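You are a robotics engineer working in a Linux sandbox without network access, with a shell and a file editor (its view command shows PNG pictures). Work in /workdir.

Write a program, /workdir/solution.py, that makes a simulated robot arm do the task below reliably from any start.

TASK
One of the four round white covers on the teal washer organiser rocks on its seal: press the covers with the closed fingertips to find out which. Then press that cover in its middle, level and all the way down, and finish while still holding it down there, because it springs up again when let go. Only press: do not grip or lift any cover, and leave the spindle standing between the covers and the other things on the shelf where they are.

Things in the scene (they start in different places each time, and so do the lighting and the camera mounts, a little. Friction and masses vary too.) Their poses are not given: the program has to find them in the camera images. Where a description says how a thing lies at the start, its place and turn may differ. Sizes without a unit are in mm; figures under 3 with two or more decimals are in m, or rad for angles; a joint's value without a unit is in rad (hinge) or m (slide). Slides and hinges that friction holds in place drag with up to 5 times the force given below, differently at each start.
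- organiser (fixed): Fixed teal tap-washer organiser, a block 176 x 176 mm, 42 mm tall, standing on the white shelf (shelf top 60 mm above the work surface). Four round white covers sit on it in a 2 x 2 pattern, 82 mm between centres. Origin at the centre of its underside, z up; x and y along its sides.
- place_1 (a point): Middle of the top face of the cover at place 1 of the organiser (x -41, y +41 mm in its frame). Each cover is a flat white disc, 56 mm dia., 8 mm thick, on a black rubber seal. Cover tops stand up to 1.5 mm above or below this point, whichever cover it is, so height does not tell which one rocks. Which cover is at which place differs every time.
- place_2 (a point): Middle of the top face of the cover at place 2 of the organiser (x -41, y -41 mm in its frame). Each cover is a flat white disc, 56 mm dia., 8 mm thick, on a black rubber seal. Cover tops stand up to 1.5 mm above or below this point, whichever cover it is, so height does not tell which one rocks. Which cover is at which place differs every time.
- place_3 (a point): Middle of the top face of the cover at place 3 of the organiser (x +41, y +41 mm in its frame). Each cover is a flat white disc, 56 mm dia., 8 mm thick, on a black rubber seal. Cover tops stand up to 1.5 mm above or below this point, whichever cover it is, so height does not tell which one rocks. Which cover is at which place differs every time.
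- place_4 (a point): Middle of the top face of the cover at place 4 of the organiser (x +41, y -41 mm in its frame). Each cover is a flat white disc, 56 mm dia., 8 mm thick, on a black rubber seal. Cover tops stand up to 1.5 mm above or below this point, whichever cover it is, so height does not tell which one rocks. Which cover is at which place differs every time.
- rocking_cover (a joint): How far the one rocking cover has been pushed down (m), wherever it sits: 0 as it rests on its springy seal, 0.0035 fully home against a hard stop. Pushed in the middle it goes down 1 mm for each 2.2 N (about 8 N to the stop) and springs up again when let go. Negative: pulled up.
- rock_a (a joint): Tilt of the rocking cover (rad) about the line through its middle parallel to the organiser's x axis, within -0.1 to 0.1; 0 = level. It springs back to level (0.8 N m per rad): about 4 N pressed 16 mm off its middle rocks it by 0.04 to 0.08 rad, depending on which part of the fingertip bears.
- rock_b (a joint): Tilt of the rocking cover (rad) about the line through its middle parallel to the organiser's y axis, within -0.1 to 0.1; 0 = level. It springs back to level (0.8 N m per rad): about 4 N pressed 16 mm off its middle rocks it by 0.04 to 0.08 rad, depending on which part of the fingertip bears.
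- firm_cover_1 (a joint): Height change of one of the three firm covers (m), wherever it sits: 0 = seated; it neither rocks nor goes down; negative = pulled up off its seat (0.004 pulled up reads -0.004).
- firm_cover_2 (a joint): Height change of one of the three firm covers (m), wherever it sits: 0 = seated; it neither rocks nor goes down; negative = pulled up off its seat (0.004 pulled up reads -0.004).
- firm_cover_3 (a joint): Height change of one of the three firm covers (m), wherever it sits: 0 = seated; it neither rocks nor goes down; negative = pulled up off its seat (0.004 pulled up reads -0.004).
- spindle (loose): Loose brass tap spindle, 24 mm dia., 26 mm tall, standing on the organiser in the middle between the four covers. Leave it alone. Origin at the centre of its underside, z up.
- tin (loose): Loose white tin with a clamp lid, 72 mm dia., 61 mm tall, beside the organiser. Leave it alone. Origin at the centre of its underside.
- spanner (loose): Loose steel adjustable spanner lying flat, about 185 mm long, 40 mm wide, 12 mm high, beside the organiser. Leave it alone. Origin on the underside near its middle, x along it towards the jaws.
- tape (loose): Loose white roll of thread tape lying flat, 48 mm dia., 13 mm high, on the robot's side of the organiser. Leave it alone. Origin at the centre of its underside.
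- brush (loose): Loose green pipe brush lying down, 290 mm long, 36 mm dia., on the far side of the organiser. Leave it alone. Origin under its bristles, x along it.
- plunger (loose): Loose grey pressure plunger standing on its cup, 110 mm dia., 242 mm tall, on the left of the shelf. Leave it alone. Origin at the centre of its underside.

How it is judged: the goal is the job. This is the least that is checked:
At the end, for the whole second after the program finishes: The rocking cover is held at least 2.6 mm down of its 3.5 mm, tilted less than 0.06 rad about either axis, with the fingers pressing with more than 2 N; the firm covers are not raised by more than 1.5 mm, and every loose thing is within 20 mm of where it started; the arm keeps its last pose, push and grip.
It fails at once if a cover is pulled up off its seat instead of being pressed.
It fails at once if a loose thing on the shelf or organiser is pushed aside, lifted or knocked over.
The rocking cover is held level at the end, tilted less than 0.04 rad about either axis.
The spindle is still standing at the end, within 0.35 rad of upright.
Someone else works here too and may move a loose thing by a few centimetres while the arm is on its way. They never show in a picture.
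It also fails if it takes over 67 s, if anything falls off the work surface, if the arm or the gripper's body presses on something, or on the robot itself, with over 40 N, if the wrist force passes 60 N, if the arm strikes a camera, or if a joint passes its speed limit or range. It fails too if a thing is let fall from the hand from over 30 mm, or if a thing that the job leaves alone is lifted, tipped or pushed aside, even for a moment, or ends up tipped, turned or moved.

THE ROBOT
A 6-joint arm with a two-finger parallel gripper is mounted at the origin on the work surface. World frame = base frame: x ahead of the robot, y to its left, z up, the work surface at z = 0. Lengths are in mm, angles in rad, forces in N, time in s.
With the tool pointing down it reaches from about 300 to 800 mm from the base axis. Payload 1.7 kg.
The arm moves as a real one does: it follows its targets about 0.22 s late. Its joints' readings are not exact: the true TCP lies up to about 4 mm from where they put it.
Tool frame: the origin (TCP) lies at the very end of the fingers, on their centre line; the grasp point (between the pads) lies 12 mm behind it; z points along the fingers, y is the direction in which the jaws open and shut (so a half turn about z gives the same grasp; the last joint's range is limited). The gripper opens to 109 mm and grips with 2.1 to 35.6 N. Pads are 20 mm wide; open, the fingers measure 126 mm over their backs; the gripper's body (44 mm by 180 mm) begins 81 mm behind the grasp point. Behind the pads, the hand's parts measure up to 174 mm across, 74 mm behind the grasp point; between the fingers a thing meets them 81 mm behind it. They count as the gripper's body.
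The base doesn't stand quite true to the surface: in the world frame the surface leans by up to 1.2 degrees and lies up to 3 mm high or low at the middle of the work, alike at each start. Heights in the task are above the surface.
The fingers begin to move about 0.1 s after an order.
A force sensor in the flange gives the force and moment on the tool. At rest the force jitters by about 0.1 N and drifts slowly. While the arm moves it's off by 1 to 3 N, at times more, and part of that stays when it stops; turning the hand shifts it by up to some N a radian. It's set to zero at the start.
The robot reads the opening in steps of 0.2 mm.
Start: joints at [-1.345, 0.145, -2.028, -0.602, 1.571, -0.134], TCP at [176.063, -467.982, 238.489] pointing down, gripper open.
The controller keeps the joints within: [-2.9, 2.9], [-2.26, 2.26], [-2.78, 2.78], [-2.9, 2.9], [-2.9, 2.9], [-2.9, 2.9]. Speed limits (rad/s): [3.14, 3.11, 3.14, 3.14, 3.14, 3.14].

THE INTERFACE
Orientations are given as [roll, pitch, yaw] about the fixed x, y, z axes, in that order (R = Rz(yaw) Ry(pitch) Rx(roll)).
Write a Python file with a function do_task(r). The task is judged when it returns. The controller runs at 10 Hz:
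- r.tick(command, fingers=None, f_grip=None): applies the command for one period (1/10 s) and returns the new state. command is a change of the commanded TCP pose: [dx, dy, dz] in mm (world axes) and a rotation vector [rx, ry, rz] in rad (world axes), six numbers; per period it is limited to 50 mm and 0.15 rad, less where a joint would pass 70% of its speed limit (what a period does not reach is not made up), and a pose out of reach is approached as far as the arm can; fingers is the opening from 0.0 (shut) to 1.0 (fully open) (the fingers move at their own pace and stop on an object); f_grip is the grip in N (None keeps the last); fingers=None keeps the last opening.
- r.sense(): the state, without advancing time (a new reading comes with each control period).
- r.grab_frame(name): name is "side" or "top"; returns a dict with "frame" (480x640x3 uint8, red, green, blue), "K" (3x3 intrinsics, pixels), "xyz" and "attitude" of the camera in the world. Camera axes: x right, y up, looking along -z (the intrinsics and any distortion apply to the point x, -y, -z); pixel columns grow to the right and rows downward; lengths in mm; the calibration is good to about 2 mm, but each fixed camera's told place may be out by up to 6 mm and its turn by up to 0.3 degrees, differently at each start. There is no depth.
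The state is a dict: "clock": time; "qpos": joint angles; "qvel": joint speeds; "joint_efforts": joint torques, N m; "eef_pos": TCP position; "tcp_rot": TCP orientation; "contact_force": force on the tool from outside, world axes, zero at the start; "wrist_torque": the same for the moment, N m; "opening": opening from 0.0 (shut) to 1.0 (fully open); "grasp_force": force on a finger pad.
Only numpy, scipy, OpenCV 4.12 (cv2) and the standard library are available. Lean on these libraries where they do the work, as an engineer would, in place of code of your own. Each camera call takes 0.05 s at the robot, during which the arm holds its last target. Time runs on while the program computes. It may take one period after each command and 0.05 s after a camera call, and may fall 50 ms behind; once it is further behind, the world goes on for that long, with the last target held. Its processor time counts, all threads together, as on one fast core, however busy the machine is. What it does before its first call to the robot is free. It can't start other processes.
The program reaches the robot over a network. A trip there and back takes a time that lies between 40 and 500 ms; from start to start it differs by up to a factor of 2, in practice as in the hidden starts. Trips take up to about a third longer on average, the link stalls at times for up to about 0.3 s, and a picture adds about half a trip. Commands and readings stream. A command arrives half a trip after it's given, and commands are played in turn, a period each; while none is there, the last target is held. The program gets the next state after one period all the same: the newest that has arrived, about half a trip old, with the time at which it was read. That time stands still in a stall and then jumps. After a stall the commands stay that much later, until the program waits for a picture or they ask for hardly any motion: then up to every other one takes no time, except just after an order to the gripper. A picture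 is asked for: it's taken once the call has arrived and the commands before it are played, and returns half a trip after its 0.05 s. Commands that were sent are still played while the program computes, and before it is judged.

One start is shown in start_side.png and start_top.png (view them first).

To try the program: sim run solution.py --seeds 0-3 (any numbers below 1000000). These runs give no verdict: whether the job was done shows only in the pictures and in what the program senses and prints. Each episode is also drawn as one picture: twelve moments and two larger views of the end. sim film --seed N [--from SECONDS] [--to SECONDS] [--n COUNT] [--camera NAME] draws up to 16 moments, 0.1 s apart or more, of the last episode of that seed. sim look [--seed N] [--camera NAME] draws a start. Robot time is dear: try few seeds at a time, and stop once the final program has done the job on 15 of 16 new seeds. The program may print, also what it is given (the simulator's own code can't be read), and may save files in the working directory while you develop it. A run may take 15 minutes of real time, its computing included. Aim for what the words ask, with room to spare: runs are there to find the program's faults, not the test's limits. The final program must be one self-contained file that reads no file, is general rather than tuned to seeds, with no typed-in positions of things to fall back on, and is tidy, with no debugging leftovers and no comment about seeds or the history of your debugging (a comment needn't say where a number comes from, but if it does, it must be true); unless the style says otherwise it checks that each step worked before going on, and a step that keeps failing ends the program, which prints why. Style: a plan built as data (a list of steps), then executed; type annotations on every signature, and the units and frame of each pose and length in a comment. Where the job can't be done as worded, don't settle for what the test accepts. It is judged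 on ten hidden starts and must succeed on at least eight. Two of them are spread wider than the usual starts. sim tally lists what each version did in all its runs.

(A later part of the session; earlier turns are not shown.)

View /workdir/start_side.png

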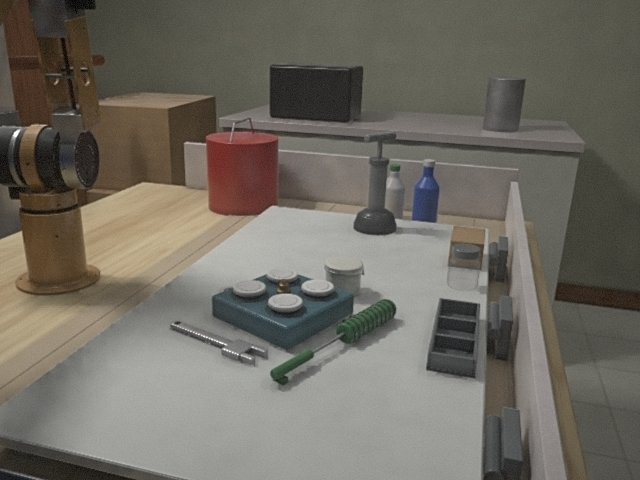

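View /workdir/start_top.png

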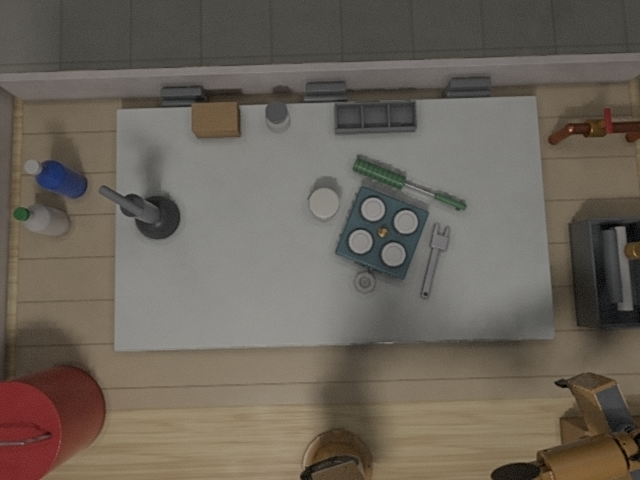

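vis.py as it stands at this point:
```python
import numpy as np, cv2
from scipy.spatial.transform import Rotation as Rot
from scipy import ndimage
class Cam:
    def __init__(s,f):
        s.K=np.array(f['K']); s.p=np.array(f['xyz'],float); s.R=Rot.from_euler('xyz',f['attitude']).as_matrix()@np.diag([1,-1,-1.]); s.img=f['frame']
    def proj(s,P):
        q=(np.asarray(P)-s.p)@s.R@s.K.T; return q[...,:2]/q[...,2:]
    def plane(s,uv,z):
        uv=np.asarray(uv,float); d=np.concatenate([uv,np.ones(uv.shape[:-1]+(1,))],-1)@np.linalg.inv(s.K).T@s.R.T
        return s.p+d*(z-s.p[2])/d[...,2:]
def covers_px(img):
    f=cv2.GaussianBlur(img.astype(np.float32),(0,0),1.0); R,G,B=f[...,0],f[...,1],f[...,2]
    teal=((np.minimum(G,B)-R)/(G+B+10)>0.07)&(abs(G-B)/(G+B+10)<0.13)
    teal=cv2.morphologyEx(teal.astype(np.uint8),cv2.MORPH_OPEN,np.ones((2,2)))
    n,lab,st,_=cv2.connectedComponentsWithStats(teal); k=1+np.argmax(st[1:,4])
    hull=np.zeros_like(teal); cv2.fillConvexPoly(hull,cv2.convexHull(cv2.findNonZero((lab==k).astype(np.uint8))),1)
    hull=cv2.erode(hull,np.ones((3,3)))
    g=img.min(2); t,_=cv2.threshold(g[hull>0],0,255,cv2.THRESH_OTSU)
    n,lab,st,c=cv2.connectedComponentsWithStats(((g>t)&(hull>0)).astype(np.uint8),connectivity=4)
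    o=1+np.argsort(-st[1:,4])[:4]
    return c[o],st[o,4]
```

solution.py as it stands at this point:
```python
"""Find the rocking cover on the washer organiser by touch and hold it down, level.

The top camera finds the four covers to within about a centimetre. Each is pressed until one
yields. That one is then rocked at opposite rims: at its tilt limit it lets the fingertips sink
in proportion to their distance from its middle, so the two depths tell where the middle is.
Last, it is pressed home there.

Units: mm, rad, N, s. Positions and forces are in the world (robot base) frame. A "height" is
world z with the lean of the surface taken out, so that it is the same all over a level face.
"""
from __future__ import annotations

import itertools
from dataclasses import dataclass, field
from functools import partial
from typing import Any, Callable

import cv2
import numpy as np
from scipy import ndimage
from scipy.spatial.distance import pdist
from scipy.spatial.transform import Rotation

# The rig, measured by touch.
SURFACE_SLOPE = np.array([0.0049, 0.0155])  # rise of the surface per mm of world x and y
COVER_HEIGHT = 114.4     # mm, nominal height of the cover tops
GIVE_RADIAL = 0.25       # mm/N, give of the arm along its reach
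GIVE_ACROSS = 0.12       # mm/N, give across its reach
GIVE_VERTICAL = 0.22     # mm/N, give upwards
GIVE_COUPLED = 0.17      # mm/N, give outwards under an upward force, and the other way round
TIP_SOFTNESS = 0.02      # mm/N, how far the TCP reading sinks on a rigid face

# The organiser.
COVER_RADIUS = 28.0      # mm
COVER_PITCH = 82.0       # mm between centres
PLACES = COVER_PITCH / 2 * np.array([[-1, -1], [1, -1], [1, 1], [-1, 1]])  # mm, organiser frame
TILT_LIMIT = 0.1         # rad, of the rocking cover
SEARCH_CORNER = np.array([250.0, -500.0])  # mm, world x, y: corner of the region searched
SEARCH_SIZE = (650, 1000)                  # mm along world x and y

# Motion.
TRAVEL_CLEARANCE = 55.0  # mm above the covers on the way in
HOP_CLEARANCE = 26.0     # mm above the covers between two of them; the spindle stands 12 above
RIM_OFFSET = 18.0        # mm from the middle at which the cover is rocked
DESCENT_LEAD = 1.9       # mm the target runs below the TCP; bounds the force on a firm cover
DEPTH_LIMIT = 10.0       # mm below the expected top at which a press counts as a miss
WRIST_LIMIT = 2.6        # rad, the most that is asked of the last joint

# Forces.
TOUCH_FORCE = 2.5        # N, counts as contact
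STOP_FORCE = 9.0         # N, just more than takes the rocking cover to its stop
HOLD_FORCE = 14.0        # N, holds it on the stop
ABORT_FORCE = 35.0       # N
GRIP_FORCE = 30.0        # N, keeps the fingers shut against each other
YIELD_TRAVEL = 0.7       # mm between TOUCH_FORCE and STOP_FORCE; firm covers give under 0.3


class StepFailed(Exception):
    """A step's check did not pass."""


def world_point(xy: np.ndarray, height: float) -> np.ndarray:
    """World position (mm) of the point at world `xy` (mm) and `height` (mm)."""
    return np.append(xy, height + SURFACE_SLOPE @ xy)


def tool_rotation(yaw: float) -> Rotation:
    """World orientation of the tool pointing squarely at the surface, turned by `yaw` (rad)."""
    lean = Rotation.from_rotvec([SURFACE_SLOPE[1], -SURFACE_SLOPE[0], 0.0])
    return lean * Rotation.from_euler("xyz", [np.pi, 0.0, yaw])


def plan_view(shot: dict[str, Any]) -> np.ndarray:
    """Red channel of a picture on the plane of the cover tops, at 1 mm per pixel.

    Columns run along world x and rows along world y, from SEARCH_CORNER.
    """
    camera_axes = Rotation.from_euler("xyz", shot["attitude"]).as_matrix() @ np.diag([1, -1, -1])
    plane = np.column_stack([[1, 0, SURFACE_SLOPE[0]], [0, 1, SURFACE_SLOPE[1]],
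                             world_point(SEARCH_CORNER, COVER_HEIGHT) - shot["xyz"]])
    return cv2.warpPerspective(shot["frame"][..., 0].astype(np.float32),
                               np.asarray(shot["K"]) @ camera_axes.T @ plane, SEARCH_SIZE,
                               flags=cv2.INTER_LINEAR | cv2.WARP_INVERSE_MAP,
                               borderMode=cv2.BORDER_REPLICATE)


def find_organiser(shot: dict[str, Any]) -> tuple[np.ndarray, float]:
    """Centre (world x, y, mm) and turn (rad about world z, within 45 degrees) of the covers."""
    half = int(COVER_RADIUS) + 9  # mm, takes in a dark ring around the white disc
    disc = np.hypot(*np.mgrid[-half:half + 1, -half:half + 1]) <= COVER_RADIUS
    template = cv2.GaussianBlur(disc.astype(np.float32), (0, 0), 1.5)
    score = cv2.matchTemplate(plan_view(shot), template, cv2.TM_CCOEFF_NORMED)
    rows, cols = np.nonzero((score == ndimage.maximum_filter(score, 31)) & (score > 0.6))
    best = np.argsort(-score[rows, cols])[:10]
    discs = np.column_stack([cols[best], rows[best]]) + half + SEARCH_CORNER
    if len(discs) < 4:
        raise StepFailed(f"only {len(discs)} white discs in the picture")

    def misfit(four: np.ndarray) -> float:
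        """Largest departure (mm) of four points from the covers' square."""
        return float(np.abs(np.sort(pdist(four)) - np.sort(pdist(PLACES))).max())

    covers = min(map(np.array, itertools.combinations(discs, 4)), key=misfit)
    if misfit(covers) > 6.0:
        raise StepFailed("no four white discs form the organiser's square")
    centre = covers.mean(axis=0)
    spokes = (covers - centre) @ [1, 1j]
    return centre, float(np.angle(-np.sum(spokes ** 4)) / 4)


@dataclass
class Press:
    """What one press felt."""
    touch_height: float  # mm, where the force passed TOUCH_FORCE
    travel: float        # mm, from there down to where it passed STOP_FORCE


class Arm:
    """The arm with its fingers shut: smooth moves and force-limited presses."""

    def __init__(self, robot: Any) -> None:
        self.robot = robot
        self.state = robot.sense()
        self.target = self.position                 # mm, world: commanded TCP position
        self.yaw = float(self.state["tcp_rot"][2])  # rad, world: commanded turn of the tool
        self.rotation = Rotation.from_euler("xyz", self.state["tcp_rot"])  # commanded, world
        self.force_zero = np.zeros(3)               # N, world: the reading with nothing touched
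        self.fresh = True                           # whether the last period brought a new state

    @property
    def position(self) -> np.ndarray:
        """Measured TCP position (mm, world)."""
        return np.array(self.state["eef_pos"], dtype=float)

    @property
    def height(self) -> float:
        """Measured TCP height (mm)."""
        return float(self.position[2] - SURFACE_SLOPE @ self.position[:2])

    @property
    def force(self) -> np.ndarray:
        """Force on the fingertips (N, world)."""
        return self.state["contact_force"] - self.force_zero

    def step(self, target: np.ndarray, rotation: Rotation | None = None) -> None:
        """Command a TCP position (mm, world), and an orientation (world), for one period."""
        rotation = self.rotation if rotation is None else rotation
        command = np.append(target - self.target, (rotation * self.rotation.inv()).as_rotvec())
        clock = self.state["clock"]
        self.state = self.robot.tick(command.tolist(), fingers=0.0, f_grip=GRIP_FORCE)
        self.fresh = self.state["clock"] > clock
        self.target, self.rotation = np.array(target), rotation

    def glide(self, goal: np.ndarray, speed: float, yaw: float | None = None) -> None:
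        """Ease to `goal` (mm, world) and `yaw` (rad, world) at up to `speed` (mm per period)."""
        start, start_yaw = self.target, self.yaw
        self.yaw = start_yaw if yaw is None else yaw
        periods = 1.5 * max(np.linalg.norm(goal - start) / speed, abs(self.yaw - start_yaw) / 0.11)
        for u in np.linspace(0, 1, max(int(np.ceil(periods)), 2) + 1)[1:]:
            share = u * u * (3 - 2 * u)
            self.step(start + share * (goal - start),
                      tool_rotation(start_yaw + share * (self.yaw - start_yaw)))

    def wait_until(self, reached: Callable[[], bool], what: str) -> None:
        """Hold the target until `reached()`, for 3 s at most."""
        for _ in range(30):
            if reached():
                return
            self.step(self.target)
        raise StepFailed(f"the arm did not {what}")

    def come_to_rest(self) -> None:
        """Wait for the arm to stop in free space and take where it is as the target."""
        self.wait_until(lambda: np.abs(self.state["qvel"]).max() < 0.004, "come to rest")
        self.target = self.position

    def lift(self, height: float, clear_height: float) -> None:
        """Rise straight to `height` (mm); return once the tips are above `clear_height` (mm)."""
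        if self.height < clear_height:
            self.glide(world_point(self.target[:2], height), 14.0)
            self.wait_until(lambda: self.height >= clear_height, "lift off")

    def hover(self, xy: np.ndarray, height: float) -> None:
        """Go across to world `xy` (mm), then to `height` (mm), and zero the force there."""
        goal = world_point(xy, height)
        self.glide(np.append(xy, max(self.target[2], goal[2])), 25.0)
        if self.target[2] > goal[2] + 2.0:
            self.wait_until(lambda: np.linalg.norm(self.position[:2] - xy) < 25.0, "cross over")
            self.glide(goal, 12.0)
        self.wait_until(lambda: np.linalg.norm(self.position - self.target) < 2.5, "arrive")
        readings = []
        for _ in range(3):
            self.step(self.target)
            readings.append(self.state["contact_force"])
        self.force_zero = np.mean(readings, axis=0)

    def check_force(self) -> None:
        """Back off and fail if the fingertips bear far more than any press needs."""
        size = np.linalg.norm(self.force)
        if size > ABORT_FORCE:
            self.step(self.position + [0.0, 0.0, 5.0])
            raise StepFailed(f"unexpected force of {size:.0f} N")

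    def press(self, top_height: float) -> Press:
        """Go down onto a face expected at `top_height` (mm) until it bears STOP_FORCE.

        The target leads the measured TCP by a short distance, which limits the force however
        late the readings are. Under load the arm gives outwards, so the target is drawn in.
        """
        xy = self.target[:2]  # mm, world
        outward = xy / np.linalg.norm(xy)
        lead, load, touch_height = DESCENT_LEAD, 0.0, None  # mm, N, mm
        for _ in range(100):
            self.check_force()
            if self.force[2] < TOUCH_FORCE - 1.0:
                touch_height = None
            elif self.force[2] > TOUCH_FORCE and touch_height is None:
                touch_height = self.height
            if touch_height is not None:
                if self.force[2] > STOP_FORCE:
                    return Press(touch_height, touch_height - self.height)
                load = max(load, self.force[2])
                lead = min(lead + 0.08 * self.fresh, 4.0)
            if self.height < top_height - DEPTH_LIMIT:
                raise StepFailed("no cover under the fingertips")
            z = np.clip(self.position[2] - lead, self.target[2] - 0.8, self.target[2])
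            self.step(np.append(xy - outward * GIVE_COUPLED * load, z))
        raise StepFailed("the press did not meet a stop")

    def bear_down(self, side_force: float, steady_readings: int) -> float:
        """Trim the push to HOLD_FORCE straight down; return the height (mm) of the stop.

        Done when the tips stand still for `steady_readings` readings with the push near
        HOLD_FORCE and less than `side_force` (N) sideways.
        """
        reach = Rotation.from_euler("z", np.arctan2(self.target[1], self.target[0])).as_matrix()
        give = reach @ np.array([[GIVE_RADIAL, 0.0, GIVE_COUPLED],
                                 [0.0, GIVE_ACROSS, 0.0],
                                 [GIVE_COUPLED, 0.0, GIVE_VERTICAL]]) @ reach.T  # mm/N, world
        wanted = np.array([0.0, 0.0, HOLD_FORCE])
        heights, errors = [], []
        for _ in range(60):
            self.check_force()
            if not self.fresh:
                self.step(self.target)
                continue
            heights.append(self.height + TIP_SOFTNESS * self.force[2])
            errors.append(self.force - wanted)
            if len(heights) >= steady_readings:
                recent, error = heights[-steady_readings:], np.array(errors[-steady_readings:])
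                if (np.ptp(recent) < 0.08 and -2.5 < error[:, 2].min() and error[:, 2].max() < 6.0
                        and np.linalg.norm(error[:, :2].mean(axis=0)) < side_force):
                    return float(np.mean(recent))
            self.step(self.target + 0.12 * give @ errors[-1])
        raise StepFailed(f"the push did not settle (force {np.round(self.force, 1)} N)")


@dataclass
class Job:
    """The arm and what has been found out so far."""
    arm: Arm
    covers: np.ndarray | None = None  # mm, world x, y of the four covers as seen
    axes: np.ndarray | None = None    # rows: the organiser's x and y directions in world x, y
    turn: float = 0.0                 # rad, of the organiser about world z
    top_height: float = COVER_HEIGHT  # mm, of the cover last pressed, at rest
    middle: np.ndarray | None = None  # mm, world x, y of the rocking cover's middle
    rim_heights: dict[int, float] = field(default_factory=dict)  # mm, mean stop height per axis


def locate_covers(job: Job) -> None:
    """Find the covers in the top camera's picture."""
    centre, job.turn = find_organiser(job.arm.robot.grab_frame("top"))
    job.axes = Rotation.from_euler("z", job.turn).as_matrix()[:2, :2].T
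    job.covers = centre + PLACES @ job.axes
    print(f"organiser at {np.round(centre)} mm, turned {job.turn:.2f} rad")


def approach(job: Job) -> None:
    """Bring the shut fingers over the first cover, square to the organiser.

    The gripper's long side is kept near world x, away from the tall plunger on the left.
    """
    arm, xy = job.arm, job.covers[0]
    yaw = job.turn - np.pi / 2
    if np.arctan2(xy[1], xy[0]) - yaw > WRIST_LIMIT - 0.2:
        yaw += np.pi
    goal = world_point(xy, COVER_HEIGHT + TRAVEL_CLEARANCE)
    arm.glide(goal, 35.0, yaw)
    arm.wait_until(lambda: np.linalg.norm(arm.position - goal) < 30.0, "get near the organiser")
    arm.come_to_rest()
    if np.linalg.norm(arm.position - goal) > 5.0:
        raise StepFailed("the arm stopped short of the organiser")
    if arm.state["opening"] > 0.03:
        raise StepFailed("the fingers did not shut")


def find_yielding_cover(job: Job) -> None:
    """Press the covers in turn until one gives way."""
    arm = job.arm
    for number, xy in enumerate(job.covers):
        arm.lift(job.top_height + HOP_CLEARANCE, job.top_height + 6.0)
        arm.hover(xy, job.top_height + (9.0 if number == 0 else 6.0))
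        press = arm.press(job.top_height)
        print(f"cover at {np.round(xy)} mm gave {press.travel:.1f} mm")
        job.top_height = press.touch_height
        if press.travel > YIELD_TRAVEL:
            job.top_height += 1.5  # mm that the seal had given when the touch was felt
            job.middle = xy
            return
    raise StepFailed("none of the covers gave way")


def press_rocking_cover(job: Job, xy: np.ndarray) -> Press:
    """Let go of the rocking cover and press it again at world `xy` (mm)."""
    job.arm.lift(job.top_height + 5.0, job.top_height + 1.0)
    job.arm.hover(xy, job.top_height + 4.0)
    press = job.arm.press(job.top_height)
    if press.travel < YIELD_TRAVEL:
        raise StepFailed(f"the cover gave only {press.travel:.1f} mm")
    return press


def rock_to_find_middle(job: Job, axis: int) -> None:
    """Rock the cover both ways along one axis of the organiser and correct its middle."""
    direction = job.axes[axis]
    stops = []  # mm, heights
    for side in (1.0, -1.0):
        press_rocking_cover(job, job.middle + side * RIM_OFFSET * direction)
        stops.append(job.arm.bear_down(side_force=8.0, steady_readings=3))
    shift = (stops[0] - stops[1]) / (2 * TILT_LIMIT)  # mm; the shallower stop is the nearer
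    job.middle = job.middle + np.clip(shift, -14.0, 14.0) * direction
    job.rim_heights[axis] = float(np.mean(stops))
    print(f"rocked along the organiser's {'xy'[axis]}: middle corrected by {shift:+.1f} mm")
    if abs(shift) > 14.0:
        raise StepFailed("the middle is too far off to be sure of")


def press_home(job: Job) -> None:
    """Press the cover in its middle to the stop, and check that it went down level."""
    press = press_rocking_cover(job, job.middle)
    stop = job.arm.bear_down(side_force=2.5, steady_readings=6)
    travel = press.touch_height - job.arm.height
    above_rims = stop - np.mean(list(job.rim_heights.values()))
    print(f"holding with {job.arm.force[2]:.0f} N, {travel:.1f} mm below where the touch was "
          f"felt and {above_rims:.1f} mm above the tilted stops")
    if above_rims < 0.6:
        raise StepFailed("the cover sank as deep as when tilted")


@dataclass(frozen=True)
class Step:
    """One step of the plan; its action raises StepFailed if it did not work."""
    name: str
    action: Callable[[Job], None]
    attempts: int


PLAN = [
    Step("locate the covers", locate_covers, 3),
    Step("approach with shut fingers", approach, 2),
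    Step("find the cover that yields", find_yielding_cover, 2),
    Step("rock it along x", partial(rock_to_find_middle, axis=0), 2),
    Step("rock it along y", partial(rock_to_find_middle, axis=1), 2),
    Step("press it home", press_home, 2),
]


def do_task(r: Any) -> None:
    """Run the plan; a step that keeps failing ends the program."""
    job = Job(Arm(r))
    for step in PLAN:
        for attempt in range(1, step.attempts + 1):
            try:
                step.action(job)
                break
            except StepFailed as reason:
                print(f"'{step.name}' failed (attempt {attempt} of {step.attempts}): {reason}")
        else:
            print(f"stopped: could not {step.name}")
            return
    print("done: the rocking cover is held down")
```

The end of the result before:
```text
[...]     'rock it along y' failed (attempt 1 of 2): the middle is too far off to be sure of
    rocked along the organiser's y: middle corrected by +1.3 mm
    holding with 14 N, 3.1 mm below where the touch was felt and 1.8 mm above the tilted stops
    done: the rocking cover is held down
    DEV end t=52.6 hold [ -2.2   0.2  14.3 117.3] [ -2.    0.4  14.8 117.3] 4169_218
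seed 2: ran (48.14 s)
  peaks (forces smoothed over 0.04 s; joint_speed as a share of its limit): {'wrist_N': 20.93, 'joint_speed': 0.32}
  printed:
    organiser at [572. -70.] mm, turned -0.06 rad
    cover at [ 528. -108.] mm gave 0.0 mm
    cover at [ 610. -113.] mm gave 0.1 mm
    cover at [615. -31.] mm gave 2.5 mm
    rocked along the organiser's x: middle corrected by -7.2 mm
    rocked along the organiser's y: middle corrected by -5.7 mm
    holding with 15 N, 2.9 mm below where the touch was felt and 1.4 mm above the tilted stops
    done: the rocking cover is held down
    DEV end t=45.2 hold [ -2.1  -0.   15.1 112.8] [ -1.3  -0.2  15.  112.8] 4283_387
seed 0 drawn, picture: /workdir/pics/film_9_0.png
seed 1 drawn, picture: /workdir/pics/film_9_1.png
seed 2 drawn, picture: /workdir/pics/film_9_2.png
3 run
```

```bash
cd /workdir; cat > show.py <<'E'
import pickle,sys,itertools
from vis import *
rows=[]
for k in sys.argv[1:]:
    log,pics=pickle.load(open(f'data/r{k}.pkl','rb')); p=log[-1][2]['eef_pos']; ims=[]
    for n,(dx,dy) in (('side1',(45,30)),('top0',(60,40)),('top1',(60,40))):
        cam=Cam(pics[n]); x,y=cam.proj(p).round().astype(int)
        if n!='side1': dx,dy=90,60
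        ims.append(cv2.resize(cam.img[y-dy:y+dy,x-dx:x+dx,::-1],(540,360),interpolation=cv2.INTER_CUBIC))
    cv2.putText(ims[0],k,(5,20),0,.7,(0,255,255),2); rows.append(np.hstack(ims))
cv2.imwrite('b.png',np.vstack(rows))
E
python3 show.py 4345_116 4169_218 4283_387; python3 - <<'E'
import pickle,itertools,numpy as np
np.set_printoptions(precision=2,suppress=True,linewidth=200)
for k in ('4169_218','4283_387'):
  log,_=pickle.load(open(f'data/r{k}.pkl','rb'))
  print([(n,len(list(g))) for n,g in itertools.groupby(log,key=lambda l:l[0])])
for n,c,s in log[-125:]: print(n,'%.2f'%s['clock'],c[:3],s['eef_pos'],s['contact_force'])
E
```

View /workdir/b.png

```text
[('glide', 31), ('wait_until', 7), ('glide', 8), ('wait_until', 3), ('hover', 3), ('press', 21), ('glide', 3), ('wait_until', 2), ('glide', 5), ('wait_until', 1), ('glide', 3), ('wait_until', 4), ('hover', 3), ('press', 15), ('glide', 3), ('wait_until', 2), ('glide', 5), ('wait_until', 2), ('glide', 3), ('wait_until', 3), ('hover', 3), ('press', 23), ('glide', 2), ('wait_until', 5), ('glide', 2), ('wait_until', 4), ('hover', 3), ('press', 31), ('bear_down', 16), ('glide', 2), ('wait_until', 6), ('glide', 3), ('wait_until', 4), ('hover', 3), ('press', 30), ('bear_down', 7), ('glide', 2), ('wait_until', 5), ('glide', 2), ('wait_until', 5), ('hover', 3), ('press', 29), ('bear_down', 4), ('glide', 2), ('wait_until', 6), ('glide', 3), ('wait_until', 4), ('hover', 3), ('press', 28), ('bear_down', 3), ('glide', 2), ('wait_until', 5), ('glide', 2), ('wait_until', 5), ('hover', 3), ('press', 29), ('bear_down', 5), ('glide', 2), ('wait_until', 6), ('glide', 3), ('wait_until', 4), ('hover', 3), ('press', 31), ('bear_down', 5), ('glide', 2), ('wait_until', 6), ('glide', 2), ('wait_until', 5), ('hover', 3), ('press', 26), ('bear_down', 6)]
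[('glide', 22), ('wait_until', 8), ('glide', 8), ('wait_until', 3), ('hover', 3), ('press', 25), ('glide', 3), ('wait_until', 2), ('glide', 6), ('wait_until', 1), ('glide', 3), ('wait_until', 4), ('hover', 3), ('press', 18), ('glide', 4), ('wait_until', 2), ('glide', 5), ('wait_until', 2), ('glide', 3), ('wait_until', 4), ('hover', 3), ('press', 30), ('glide', 2), ('wait_until', 6), ('glide', 2), ('wait_until', 4), ('hover', 3), ('press', 38), ('bear_down', 4), ('glide', 2), ('wait_until', 6), ('glide', 3), ('wait_until', 5), ('hover', 3), ('press', 33), ('bear_down', 6), ('glide', 2), ('wait_until', 6), ('glide', 2), ('wait_until', 5), ('hover', 3), ('press', 32), ('bear_down', 3), ('glide', 2), ('wait_until', 5), ('glide', 3), ('wait_until', 4), ('hover', 3), ('press', 33), ('bear_down', 5), ('glide', 2), ('wait_until', 5), ('glide', 2), ('wait_until', 4), ('hover', 3), ('press', 29), ('bear_down', 18)]
press 32.83 [-0.03  0.   -0.34] [609.07 -12.25 112.2 ] [-0.02  1.25  6.88]
press 32.93 [-0.04  0.   -0.3 ] [609.06 -12.25 111.9 ] [-0.29  1.51  7.54]
press 33.03 [-0.11  0.   -0.38] [609.09 -12.26 111.64] [-0.27  1.77  8.49]
press 33.12 [-0.16  0.   -0.34] [609.16 -12.26 111.51] [-1.53  1.9   9.88]
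bear_down 33.23 [-0.1   0.05 -0.12] [609.23 -12.27 111.41] [-3.01  1.77 11.59]
bear_down 33.33 [-0.11  0.05 -0.11] [609.28 -12.28 111.35] [-3.6   2.24 13.15]
bear_down 33.42 [-0.1   0.05 -0.08] [609.28 -12.27 111.3 ] [-3.65  2.37 13.37]
glide 33.53 [0.   0.   6.85] [609.28 -12.26 111.3 ] [-3.91  2.53 14.07]
glide 33.62 [0.   0.   6.85] [609.25 -12.24 111.26] [-3.52  2.19 13.96]
wait_until 33.73 [0. 0. 0.] [609.24 -12.26 111.36] [-3.26  2.01 11.76]
wait_until 33.83 [0. 0. 0.] [607.85 -12.2  113.15] [ 3.2  -1.27  4.69]
wait_until 33.92 [0. 0. 0.] [606.18 -11.99 115.13] [ 1.41 -1.58  1.1 ]
wait_until 34.02 [0. 0. 0.] [604.93 -11.84 116.53] [ 0.78 -1.36 -0.19]
wait_until 34.13 [0. 0. 0.] [605.29 -11.86 118.31] [-0.21 -1.32 -0.36]
glide 34.23 [-0.11 -9.36  0.  ] [606.04 -11.97 119.78] [-0.5  -0.73 -0.5 ]
glide 34.32 [ -0.2  -17.39   0.  ] [606.51 -12.02 120.75] [ 0.34 -0.8  -0.27]
glide 34.42 [-0.11 -9.36  0.  ] [606.82 -13.4  121.39] [-0.43  0.09  0.44]
wait_until 34.47 [0. 0. 0.] [606.9  -16.02 121.56] [-0.14  0.04 -0.98]
wait_until 34.63 [0. 0. 0.] [607.13 -35.67 122.48] [-1.14  0.06 -0.52]
wait_until 34.73 [0. 0. 0.] [607.1  -43.48 122.91] [ 0.15 -0.86 -0.02]
wait_until 34.83 [0. 0. 0.] [607.   -46.84 123.05] [-0.29 -0.75  0.02]
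hover 34.92 [0. 0. 0.] [607.01 -47.69 123.11] [-0.59 -1.36 -0.18]
hover 35.02 [0. 0. 0.] [607.02 -47.93 123.14] [-0.88 -0.69 -0.39]
hover 35.13 [0. 0. 0.] [607.02 -48.11 123.15] [-0.79 -0.73 -0.38]
press 35.23 [ 0.   0.  -0.8] [607.04 -48.23 123.18] [-0.36 -0.47 -0.13]
press 35.33 [ 0.    0.   -0.11] [607.02 -48.34 123.17] [-0.15 -0.51 -0.39]
press 35.42 [ 0.    0.   -0.01] [607.02 -48.4  123.13] [-0.25 -0.65 -0.02]
press 35.53 [ 0.    0.   -0.04] [606.78 -48.42 122.21] [-0.71 -0.03 -0.02]
press 35.63 [ 0.   0.  -0.8] [606.61 -48.42 121.48] [ 0.03 -0.62 -0.03]
press 35.73 [ 0.   0.  -0.8] [606.52 -48.41 121.15] [ 0.36 -0.61 -0.42]
press 35.83 [ 0.    0.   -0.38] [606.43 -48.39 120.74] [ 0.68 -0.42  0.55]
press 35.92 [ 0.    0.   -0.41] [606.25 -48.37 119.97] [ 0.2  -0.95 -0.3 ]
press 36.02 [ 0.    0.   -0.77] [606.86 -48.49 119.85] [-0.07  0.06  0.49]
press 36.12 [ 0.    0.   -0.11] [607.23 -48.55 119.68] [-0.72 -0.35 -0.04]
press 36.23 [ 0.    0.   -0.17] [607.58 -48.63 119.46] [-0.66 -0.49 -0.07]
press 36.33 [ 0.    0.   -0.22] [607.79 -48.68 119.15] [-0.89 -0.12 -0.01]
press 36.43 [ 0.   0.  -0.3] [607.55 -48.63 118.66] [-1.36 -0.94  0.24]
press 36.53 [ 0.    0.   -0.49] [607.14 -48.53 118.08] [-0.42 -1.1   0.56]
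press 36.63 [ 0.    0.   -0.58] [606.99 -48.51 117.69] [-0.63 -1.45  0.05]
press 36.73 [ 0.    0.   -0.39] [606.94 -48.49 117.33] [-0.11 -0.94  0.41]
press 36.82 [ 0.    0.   -0.36] [606.87 -48.48 116.87] [-0.01 -0.86  0.31]
press 36.92 [ 0.    0.   -0.46] [606.83 -48.48 116.31] [-0.2  -1.03  0.65]
press 37.03 [ 0.    0.   -0.56] [606.86 -48.53 115.92] [-0.8  -0.79  1.79]
press 37.12 [ 0.    0.   -0.38] [606.87 -48.53 115.61] [-1.06 -0.39  2.2 ]
press 37.23 [-0.43  0.03 -0.39] [606.91 -48.54 115.17] [-1.81 -0.14  2.71]
press 37.33 [-0.09  0.01 -0.51] [606.93 -48.55 114.75] [-2.1  -0.22  3.78]
press 37.42 [-0.18  0.01 -0.51] [606.91 -48.56 114.46] [-2.07 -0.01  4.2 ]
press 37.53 [-0.07  0.01 -0.37] [606.88 -48.56 114.19] [-1.88 -0.88  5.09]
press 37.59 [-0.15  0.01 -0.35] [606.87 -48.55 114.01] [-1.12 -1.47  5.71]
press 37.59 [-0.11  0.01 -0.26] [606.87 -48.55 114.01] [-1.12 -1.47  5.71]
press 37.83 [0. 0. 0.] [606.83 -48.57 113.26] [-0.38 -1.15  6.88]
press 37.92 [-0.2   0.02 -0.8 ] [606.82 -48.63 113.13] [-0.41 -1.15  7.29]
press 38.03 [-0.07  0.01 -0.24] [606.82 -48.64 113.04] [-0.72 -0.77  7.2 ]
press 38.12 [ 0.    0.   -0.17] [606.83 -48.64 112.84] [-0.48 -1.1   7.31]
press 38.23 [-0.    0.   -0.28] [606.83 -48.66 112.54] [-0.85 -0.94  7.91]
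press 38.33 [-0.1   0.01 -0.38] [606.83 -48.66 112.29] [-1.22 -1.03  8.51]
press 38.42 [-0.1   0.01 -0.33] [606.87 -48.67 112.24] [-2.1  -1.31  9.5 ]
bear_down 38.53 [-0.12  0.   -0.14] [606.93 -48.71 112.12] [-3.4  -1.48 10.86]
bear_down 38.62 [-0.14 -0.   -0.13] [606.97 -48.75 112.02] [-3.97 -1.77 11.84]
bear_down 38.73 [-0.13 -0.01 -0.11] [606.98 -48.73 111.93] [-4.8  -1.19 13.33]
bear_down 38.83 [-0.13  0.   -0.09] [606.98 -48.73 111.91] [-4.23 -1.56 13.18]
bear_down 38.93 [-0.11 -0.   -0.08] [606.95 -48.82 111.88] [-3.83  0.   13.4 ]
glide 39.03 [0.   0.   6.37] [606.94 -48.81 111.88] [-3.47 -0.06 13.2 ]
glide 39.12 [0.   0.   6.37] [606.91 -48.83 111.86] [-3.11 -0.   13.34]
wait_until 39.23 [0. 0. 0.] [606.91 -48.82 111.89] [-3.04 -0.06 12.8 ]
wait_until 39.33 [0. 0. 0.] [606.11 -48.64 113.28] [ 4.41 -2.06  5.04]
wait_until 39.42 [0. 0. 0.] [604.28 -48.32 115.2 ] [ 1.96 -1.66  2.  ]
wait_until 39.52 [0. 0. 0.] [602.77 -48.01 116.24] [-0.07 -1.07 -0.51]
wait_until 39.63 [0. 0. 0.] [602.66 -47.99 117.64] [-0.03 -0.85 -0.76]
glide 39.73 [1.44 6.07 0.  ] [603.56 -48.17 119.35] [-0.61 -1.41 -0.05]
glide 39.83 [1.44 6.07 0.  ] [604.05 -48.28 120.37] [-0.62  0.1  -0.93]
wait_until 39.93 [0. 0. 0.] [604.6  -48.22 120.95] [-1.45 -0.7  -1.02]
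wait_until 40.03 [0. 0. 0.] [605.88 -44.93 121.87] [-0.99 -1.7  -0.52]
wait_until 40.13 [0. 0. 0.] [607.05 -40.41 122.62] [-0.3  -1.89  0.06]
wait_until 40.22 [0. 0. 0.] [607.48 -38.22 122.88] [-0.36 -1.9   0.12]
hover 40.33 [0. 0. 0.] [607.72 -37.05 123.02] [-0.25 -1.34 -0.38]
hover 40.38 [0. 0. 0.] [607.77 -36.85 123.06] [-0.02 -1.07 -0.45]
hover 40.52 [0. 0. 0.] [607.84 -36.57 123.11] [-0.87 -1.27 -0.51]
press 40.63 [ 0.   0.  -0.4] [607.84 -36.45 122.94] [-0.78 -1.2  -0.36]
press 40.73 [ 0.    0.   -0.17] [607.7  -36.37 122.28] [-0.33 -1.21 -0.33]
press 40.83 [ 0.    0.   -0.66] [607.56 -36.31 121.72] [-0.53 -0.92 -0.21]
press 40.92 [ 0.    0.   -0.57] [607.46 -36.27 121.34] [-0.25 -0.14 -0.59]
press 41.03 [ 0.    0.   -0.38] [607.33 -36.22 120.78] [-0.3  -1.14 -0.29]
press 41.12 [ 0.    0.   -0.56] [607.18 -36.18 120.16] [-0.18 -1.3   0.26]
press 41.23 [ 0.    0.   -0.61] [607.   -36.15 119.41] [-0.34 -0.77  0.82]
press 41.33 [ 0.    0.   -0.76] [607.15 -36.18 119.05] [-0.29 -0.79 -0.04]
press 41.43 [ 0.    0.   -0.35] [607.77 -36.29 119.09] [-0.17 -0.95  0.11]
press 41.52 [0. 0. 0.] [608.11 -36.35 118.91] [-0.23 -1.57 -0.18]
press 41.63 [ 0.    0.   -0.14] [608.46 -36.4  118.51] [-0.22 -1.21 -0.56]
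press 41.73 [ 0.   0.  -0.4] [608.53 -36.42 118.23] [-0.7  -1.03  0.25]
press 41.83 [ 0.    0.   -0.29] [608.04 -36.33 117.62] [-0.77 -1.23 -0.34]
press 41.93 [ 0.   0.  -0.6] [607.82 -36.3  117.21] [-0.9  -0.39 -0.02]
press 42.03 [ 0.    0.   -0.41] [607.69 -36.29 116.8 ] [-0.91 -0.44 -0.19]
press 42.12 [ 0.    0.   -0.41] [607.68 -36.26 116.44] [-0.94 -0.49  1.04]
press 42.23 [ 0.    0.   -0.37] [607.69 -36.26 116.02] [-1.48 -0.58  1.93]
press 42.33 [ 0.    0.   -0.41] [607.7  -36.26 115.68] [-1.94 -0.57  3.36]
press 42.42 [-0.65  0.04 -0.42] [607.72 -36.26 115.31] [-1.75 -0.2   3.75]
press 42.53 [-0.07  0.   -0.45] [607.73 -36.26 114.92] [-1.89 -0.11  4.85]
press 42.62 [-0.19  0.01 -0.48] [607.71 -36.25 114.67] [-1.52 -0.6   5.25]
press 42.73 [-0.07  0.   -0.33] [607.68 -36.24 114.48] [-0.63 -0.52  5.68]
press 42.83 [-0.07  0.   -0.27] [607.65 -36.23 114.21] [ 0.13 -0.85  5.9 ]
press 42.93 [-0.04  0.   -0.35] [607.64 -36.23 113.94] [-0.49 -1.1   6.2 ]
press 43.02 [-0.05  0.   -0.35] [607.65 -36.25 113.75] [-0.28 -0.86  6.98]
press 43.12 [-0.13  0.01 -0.27] [607.65 -36.23 113.55] [-0.58 -0.64  7.43]
press 43.23 [-0.08  0.   -0.28] [607.66 -36.23 113.31] [-0.34 -0.76  7.24]
press 43.33 [ 0.    0.   -0.32] [607.65 -36.24 113.09] [-0.79 -0.57  7.62]
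press 43.43 [-0.03  0.   -0.3 ] [607.68 -36.22 112.95] [-1.3  -0.59  9.31]
bear_down 43.53 [-0.11  0.02 -0.13] [607.71 -36.23 112.9 ] [-2.72 -0.14 11.36]
bear_down 43.62 [-0.12  0.02 -0.11] [607.76 -36.26 112.86] [-4.51  0.26 13.45]
bear_down 43.73 [-0.13  0.03 -0.09] [607.77 -36.25 112.82] [-5.54  0.42 14.66]
bear_down 43.80 [-0.13  0.03 -0.08] [607.79 -36.26 112.85] [-5.56  0.57 14.99]
bear_down 43.80 [-0.13  0.03 -0.07] [607.79 -36.26 112.85] [-5.56  0.57 14.99]
bear_down 44.03 [0. 0. 0.] [607.75 -36.24 112.81] [-4.85  0.24 15.35]
bear_down 44.13 [-0.1   0.02 -0.05] [607.76 -36.24 112.83] [-4.43 -0.08 14.89]
bear_down 44.23 [-0.1   0.02 -0.05] [607.73 -36.24 112.82] [-4.16  0.   15.03]
bear_down 44.33 [-0.08  0.02 -0.04] [607.73 -36.24 112.83] [-3.74  0.09 14.71]
bear_down 44.43 [-0.08  0.02 -0.04] [607.73 -36.24 112.82] [-3.78  0.01 14.82]
bear_down 44.52 [-0.08  0.02 -0.04] [607.71 -36.22 112.82] [-3.24 -0.44 14.96]
bear_down 44.62 [-0.06  0.01 -0.02] [607.7  -36.25 112.82] [-3.38  0.14 14.96]
bear_down 44.73 [-0.06  0.02 -0.03] [607.69 -36.25 112.81] [-2.66  0.25 14.92]
bear_down 44.83 [-0.04  0.02 -0.01] [607.68 -36.22 112.83] [-2.75  0.24 14.84]
bear_down 44.93 [-0.05  0.02 -0.02] [607.7  -36.23 112.83] [-2.67 -0.34 14.73]
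bear_down 45.03 [-0.05  0.01 -0.02] [607.68 -36.24 112.83] [-2.6  -0.13 15.1 ]
bear_down 45.12 [-0.04  0.02 -0.01] [607.69 -36.23 112.85] [-2.15 -0.02 15.13]
bear_down 45.23 [-0.02  0.02  0.  ] [607.67 -36.24 112.81] [-2.16 -0.18 14.95]
```

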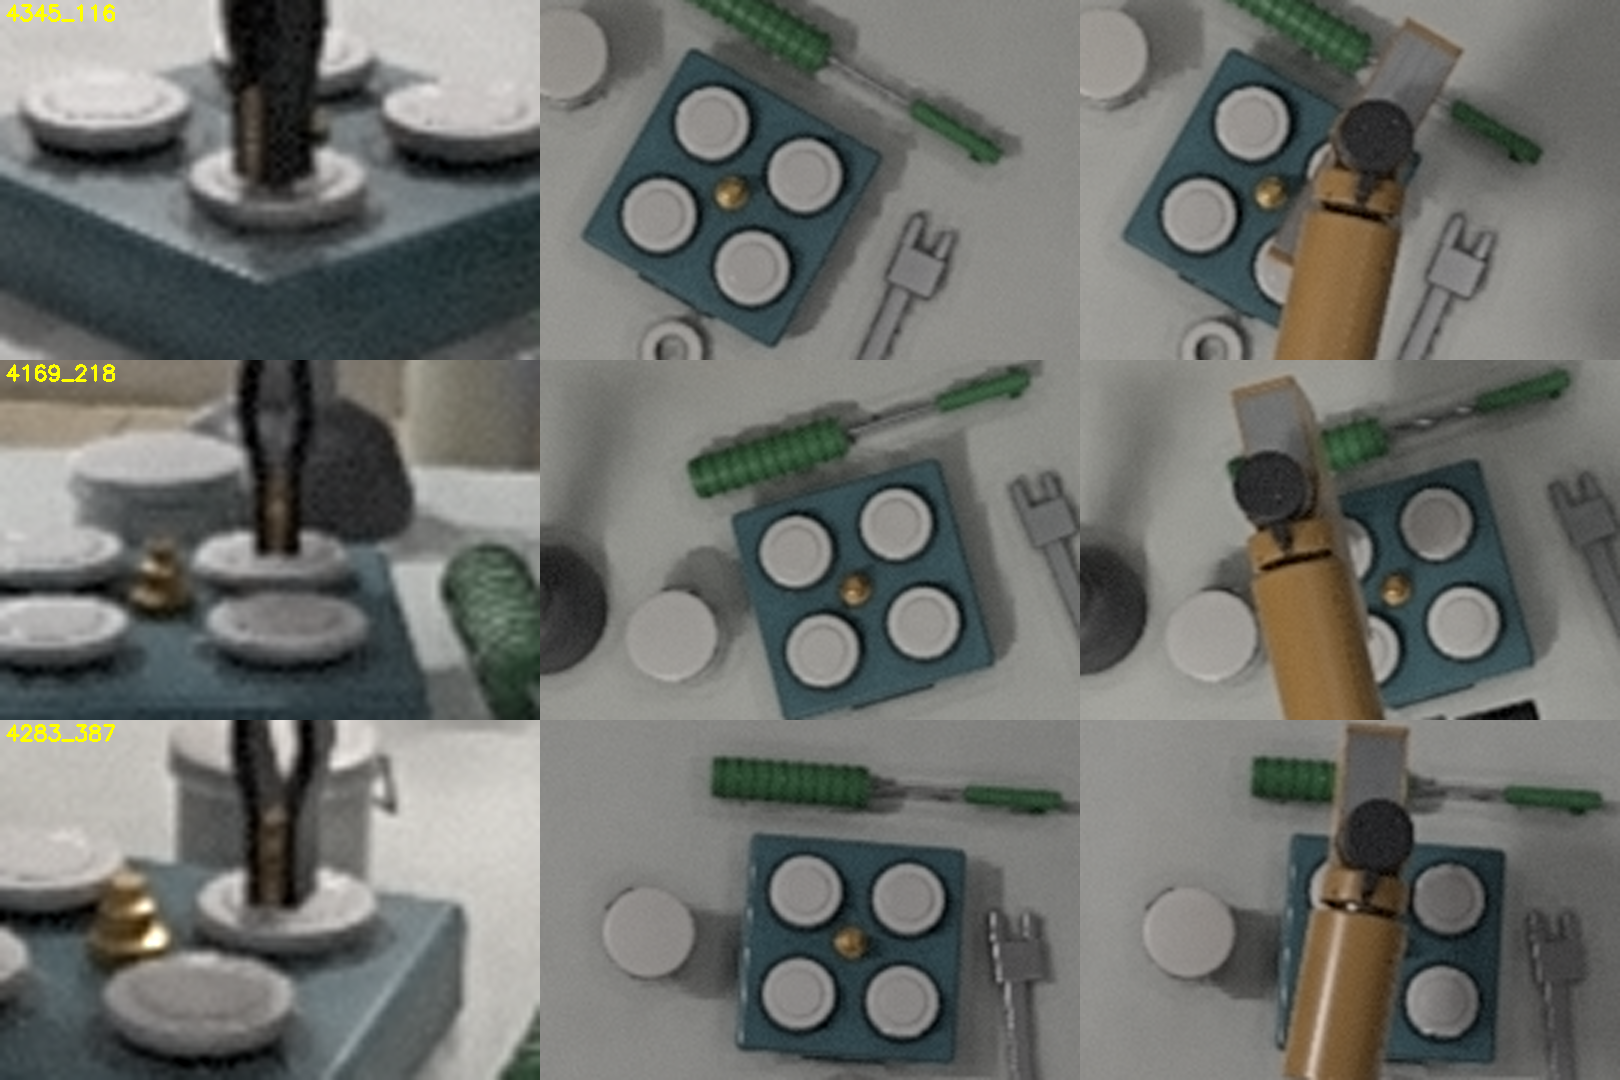

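```bash
cd /workdir; python3 - <<'E'
s=open('solution.py').read()
def rep(a,b):
    global s
    assert s.count(a)==1,a
    s=s.replace(a,b)
rep("TILT_LIMIT = 0.1         # rad, of the rocking cover\n","SINK_RATE = 0.125        # mm the tips sink per mm off the middle, with the cover fully tilted\n")
rep("DESCENT_LEAD =","SURE_SHIFT = 10.0        # mm, the largest correction of the middle that one rocking can vouch for\nDESCENT_LEAD =")
rep('''    """A step's check did not pass."""
''','''    """A step's check did not pass."""


class Missed(StepFailed):
    """A press went past the height of the covers without meeting one."""
''')
rep('''"come to rest")
''','''"come to rest")
        for _ in range(5):
            self.step(self.target)
''')
rep('''    def press(self, top_height: float) -> Press:
        """Go down onto a face expected at `top_height` (mm) until it bears STOP_FORCE.

        The target leads the measured TCP by a short distance, which limits the force however
        late the readings are. Under load the arm gives outwards, so the target is drawn in.
''','''    def press(self, top_height: float, quick_height: float) -> Press:
        """Go down onto a face expected at `top_height` (mm) until it bears STOP_FORCE.

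        Below `quick_height` (mm) the target only leads the measured TCP by a short distance,
        which limits the force however late the readings are. Under load the arm gives
        outwards, so the target is drawn in.
''')
rep('''            if self.force[2] < TOUCH_FORCE - 1.0:
                touch_height = None
            elif self.force[2] > TOUCH_FORCE and touch_height is None:
                touch_height = self.height
            if touch_height is not None:
                if self.force[2] > STOP_FORCE:
''','''            if self.force[2] < TOUCH_FORCE:
                touch_height = None
            else:
                touch_height = self.height if touch_height is None else touch_height
                if self.force[2] > STOP_FORCE:
''')
rep('''                raise StepFailed("no cover under the fingertips")
            z = np.clip(self.position[2] - lead, self.target[2] - 0.8, self.target[2])
''','''                raise Missed("no cover under the fingertips")
            z = min(self.position[2] - lead, world_point(xy, quick_height)[2])
            z = np.clip(z, self.target[2] - 1.2, self.target[2])
''')
rep('''        arm.hover(xy, job.top_height + (9.0 if number == 0 else 6.0))
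        press = arm.press(job.top_height)
''','''        doubt = 6.0 if number == 0 else 3.0  # mm that this cover may stand higher than expected
        arm.hover(xy, job.top_height + doubt + 3.0)
        press = arm.press(job.top_height, job.top_height + doubt - 1.0)
''')
rep("job.top_height += 1.5  # mm that","job.top_height += 1.3  # mm that")
rep("    press = job.arm.press(job.top_height)\n","    press = job.arm.press(job.top_height, job.top_height - 3.0)\n")
rep('''        press_rocking_cover(job, job.middle + side * RIM_OFFSET * direction)
''','''        try:
            press_rocking_cover(job, job.middle + side * RIM_OFFSET * direction)
        except Missed:
            job.middle = job.middle - side * RIM_OFFSET * direction
            raise
''')
rep("(2 * TILT_LIMIT)","(2 * SINK_RATE)")
rep("np.clip(shift, -14.0, 14.0)","np.clip(shift, -RIM_OFFSET, RIM_OFFSET)")
rep("if abs(shift) > 14.0:","if abs(shift) > SURE_SHIFT:")
open('solution.py','w').write(s)
E
cat solution.py tail.py > dev.py; sim run dev.py --seeds 3-8
```

```text
seed 3: ran (43.68 s)
  peaks (forces smoothed over 0.04 s; joint_speed as a share of its limit): {'wrist_N': 18.36, 'joint_speed': 0.28}
  printed:
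    organiser at [ 596. -132.] mm, turned 0.05 rad
    cover at [ 557. -175.] mm gave -0.0 mm
    cover at [ 639. -171.] mm gave 0.1 mm
    cover at [635. -89.] mm gave 0.0 mm
    cover at [553. -93.] mm gave 2.8 mm
    rocked along the organiser's x: middle corrected by -0.4 mm
    rocked along the organiser's y: middle corrected by +0.0 mm
    holding with 13 N, 2.3 mm below where the touch was felt and 0.9 mm above the tilted stops
    done: the rocking cover is held down
    DEV end t=40.8 hold [  0.2   0.2  12.3 111.3] [  0.5  -0.3  12.3 111.3] 4413_219
seed 4: ran (43.8 s)
  peaks (forces smoothed over 0.04 s; joint_speed as a share of its limit): {'wrist_N': 20.89, 'joint_speed': 0.39}
  printed:
    organiser at [570.  68.] mm, turned -0.43 rad
    cover at [516.  47.] mm gave 0.0 mm
    cover at [591.  13.] mm gave 0.0 mm
    cover at [625.  88.] mm gave 0.0 mm
    cover at [550. 122.] mm gave 2.3 mm
    rocked along the organiser's x: middle corrected by +6.5 mm
    rocked along the organiser's y: middle corrected by +0.6 mm
    holding with 15 N, 2.3 mm below where the touch was felt and 1.4 mm above the tilted stops
    done: the rocking cover is held down
    DEV end t=40.9 hold [ -0.2   2.3  15.  116. ] [ -0.3   2.5  15.  116. ] 4180_87
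seed 5: ran (32.87 s)
  peaks (forces smoothed over 0.04 s; joint_speed as a share of its limit): {'wrist_N': 19.66, 'joint_speed': 0.33}
  printed:
    organiser at [532. 167.] mm, turned 0.04 rad
    cover at [493. 124.] mm gave 2.3 mm
    rocked along the organiser's x: middle corrected by +2.3 mm
    rocked along the organiser's y: middle corrected by -2.8 mm
    holding with 16 N, 2.5 mm below where the touch was felt and 1.4 mm above the tilted stops
    done: the rocking cover is held down
    DEV end t=30.0 hold [  0.5  -0.4  15.8 115.1] [ 1.000e-01 -2.000e-01  1.610e+01  1.151e+02] 4269_338
seed 6: ran (40.89 s)
  peaks (forces smoothed over 0.04 s; joint_speed as a share of its limit): {'wrist_N': 21.69, 'joint_speed': 0.32}
  printed:
    organiser at [524. -71.] mm, turned -0.11 rad
    cover at [ 478. -107.] mm gave 0.0 mm
    cover at [ 560. -116.] mm gave 2.7 mm
    rocked along the organiser's x: middle corrected by +0.3 mm
    rocked along the organiser's y: middle corrected by -0.0 mm
    holding with 13 N, 2.6 mm below where the touch was felt and 0.3 mm above the tilted stops
    'press it home' failed (attempt 1 of 2): the cover sank as deep as when tilted
    holding with 16 N, 2.8 mm below where the touch was felt and 0.3 mm above the tilted stops
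    'press it home' failed (attempt 2 of 2): the cover sank as deep as when tilted
    stopped: could not press it home
    DEV end t=38.0 hold [ -1.3  -0.3  16.1 109.8] [ -1.5  -0.5  16.3 109.8] 4541_78
seed 7: ran (39.64 s)
  peaks (forces smoothed over 0.04 s; joint_speed as a share of its limit): {'wrist_N': 20.55, 'joint_speed': 0.43}
  printed:
    organiser at [509. 107.] mm, turned -0.54 rad
    cover at [453.  93.] mm gave 0.1 mm
    cover at [523.  51.] mm gave 0.1 mm
    cover at [565. 121.] mm gave 2.1 mm
    rocked along the organiser's x: middle corrected by +1.3 mm
    rocked along the organiser's y: middle corrected by +0.3 mm
    holding with 16 N, 2.6 mm below where the touch was felt and 0.7 mm above the tilted stops
    done: the rocking cover is held down
    DEV end t=36.8 hold [ -1.3  -1.9  15.8 114.3] [ -1.3  -2.5  15.5 114.3] 4138_127
seed 8: ran (45.93 s)
  peaks (forces smoothed over 0.04 s; joint_speed as a share of its limit): {'wrist_N': 20.95, 'joint_speed': 0.27}
  printed:
    organiser at [511. 103.] mm, turned 0.32 rad
    cover at [485.  51.] mm gave 0.0 mm
    cover at [563.  77.] mm gave 0.1 mm
    cover at [537. 155.] mm gave 0.1 mm
    cover at [459. 129.] mm gave 2.4 mm
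    rocked along the organiser's x: middle corrected by +0.5 mm
    rocked along the organiser's y: middle corrected by +0.3 mm
    holding with 14 N, 2.6 mm below where the touch was felt and 0.7 mm above the tilted stops
    done: the rocking cover is held down
    DEV end t=43.1 hold [ -1.3  -1.   14.  113.8] [-1.000e-01 -8.000e-01  1.450e+01  1.138e+02] 4489_304
seed 3 drawn, picture: /workdir/pics/film_15_3.png
seed 4 drawn, picture: /workdir/pics/film_15_4.png
seed 5 drawn, picture: /workdir/pics/film_15_5.png
seed 6 drawn, picture: /workdir/pics/film_15_6.png
seed 7 drawn, picture: /workdir/pics/film_15_7.png
seed 8 drawn, picture: /workdir/pics/film_15_8.png
6 run
```

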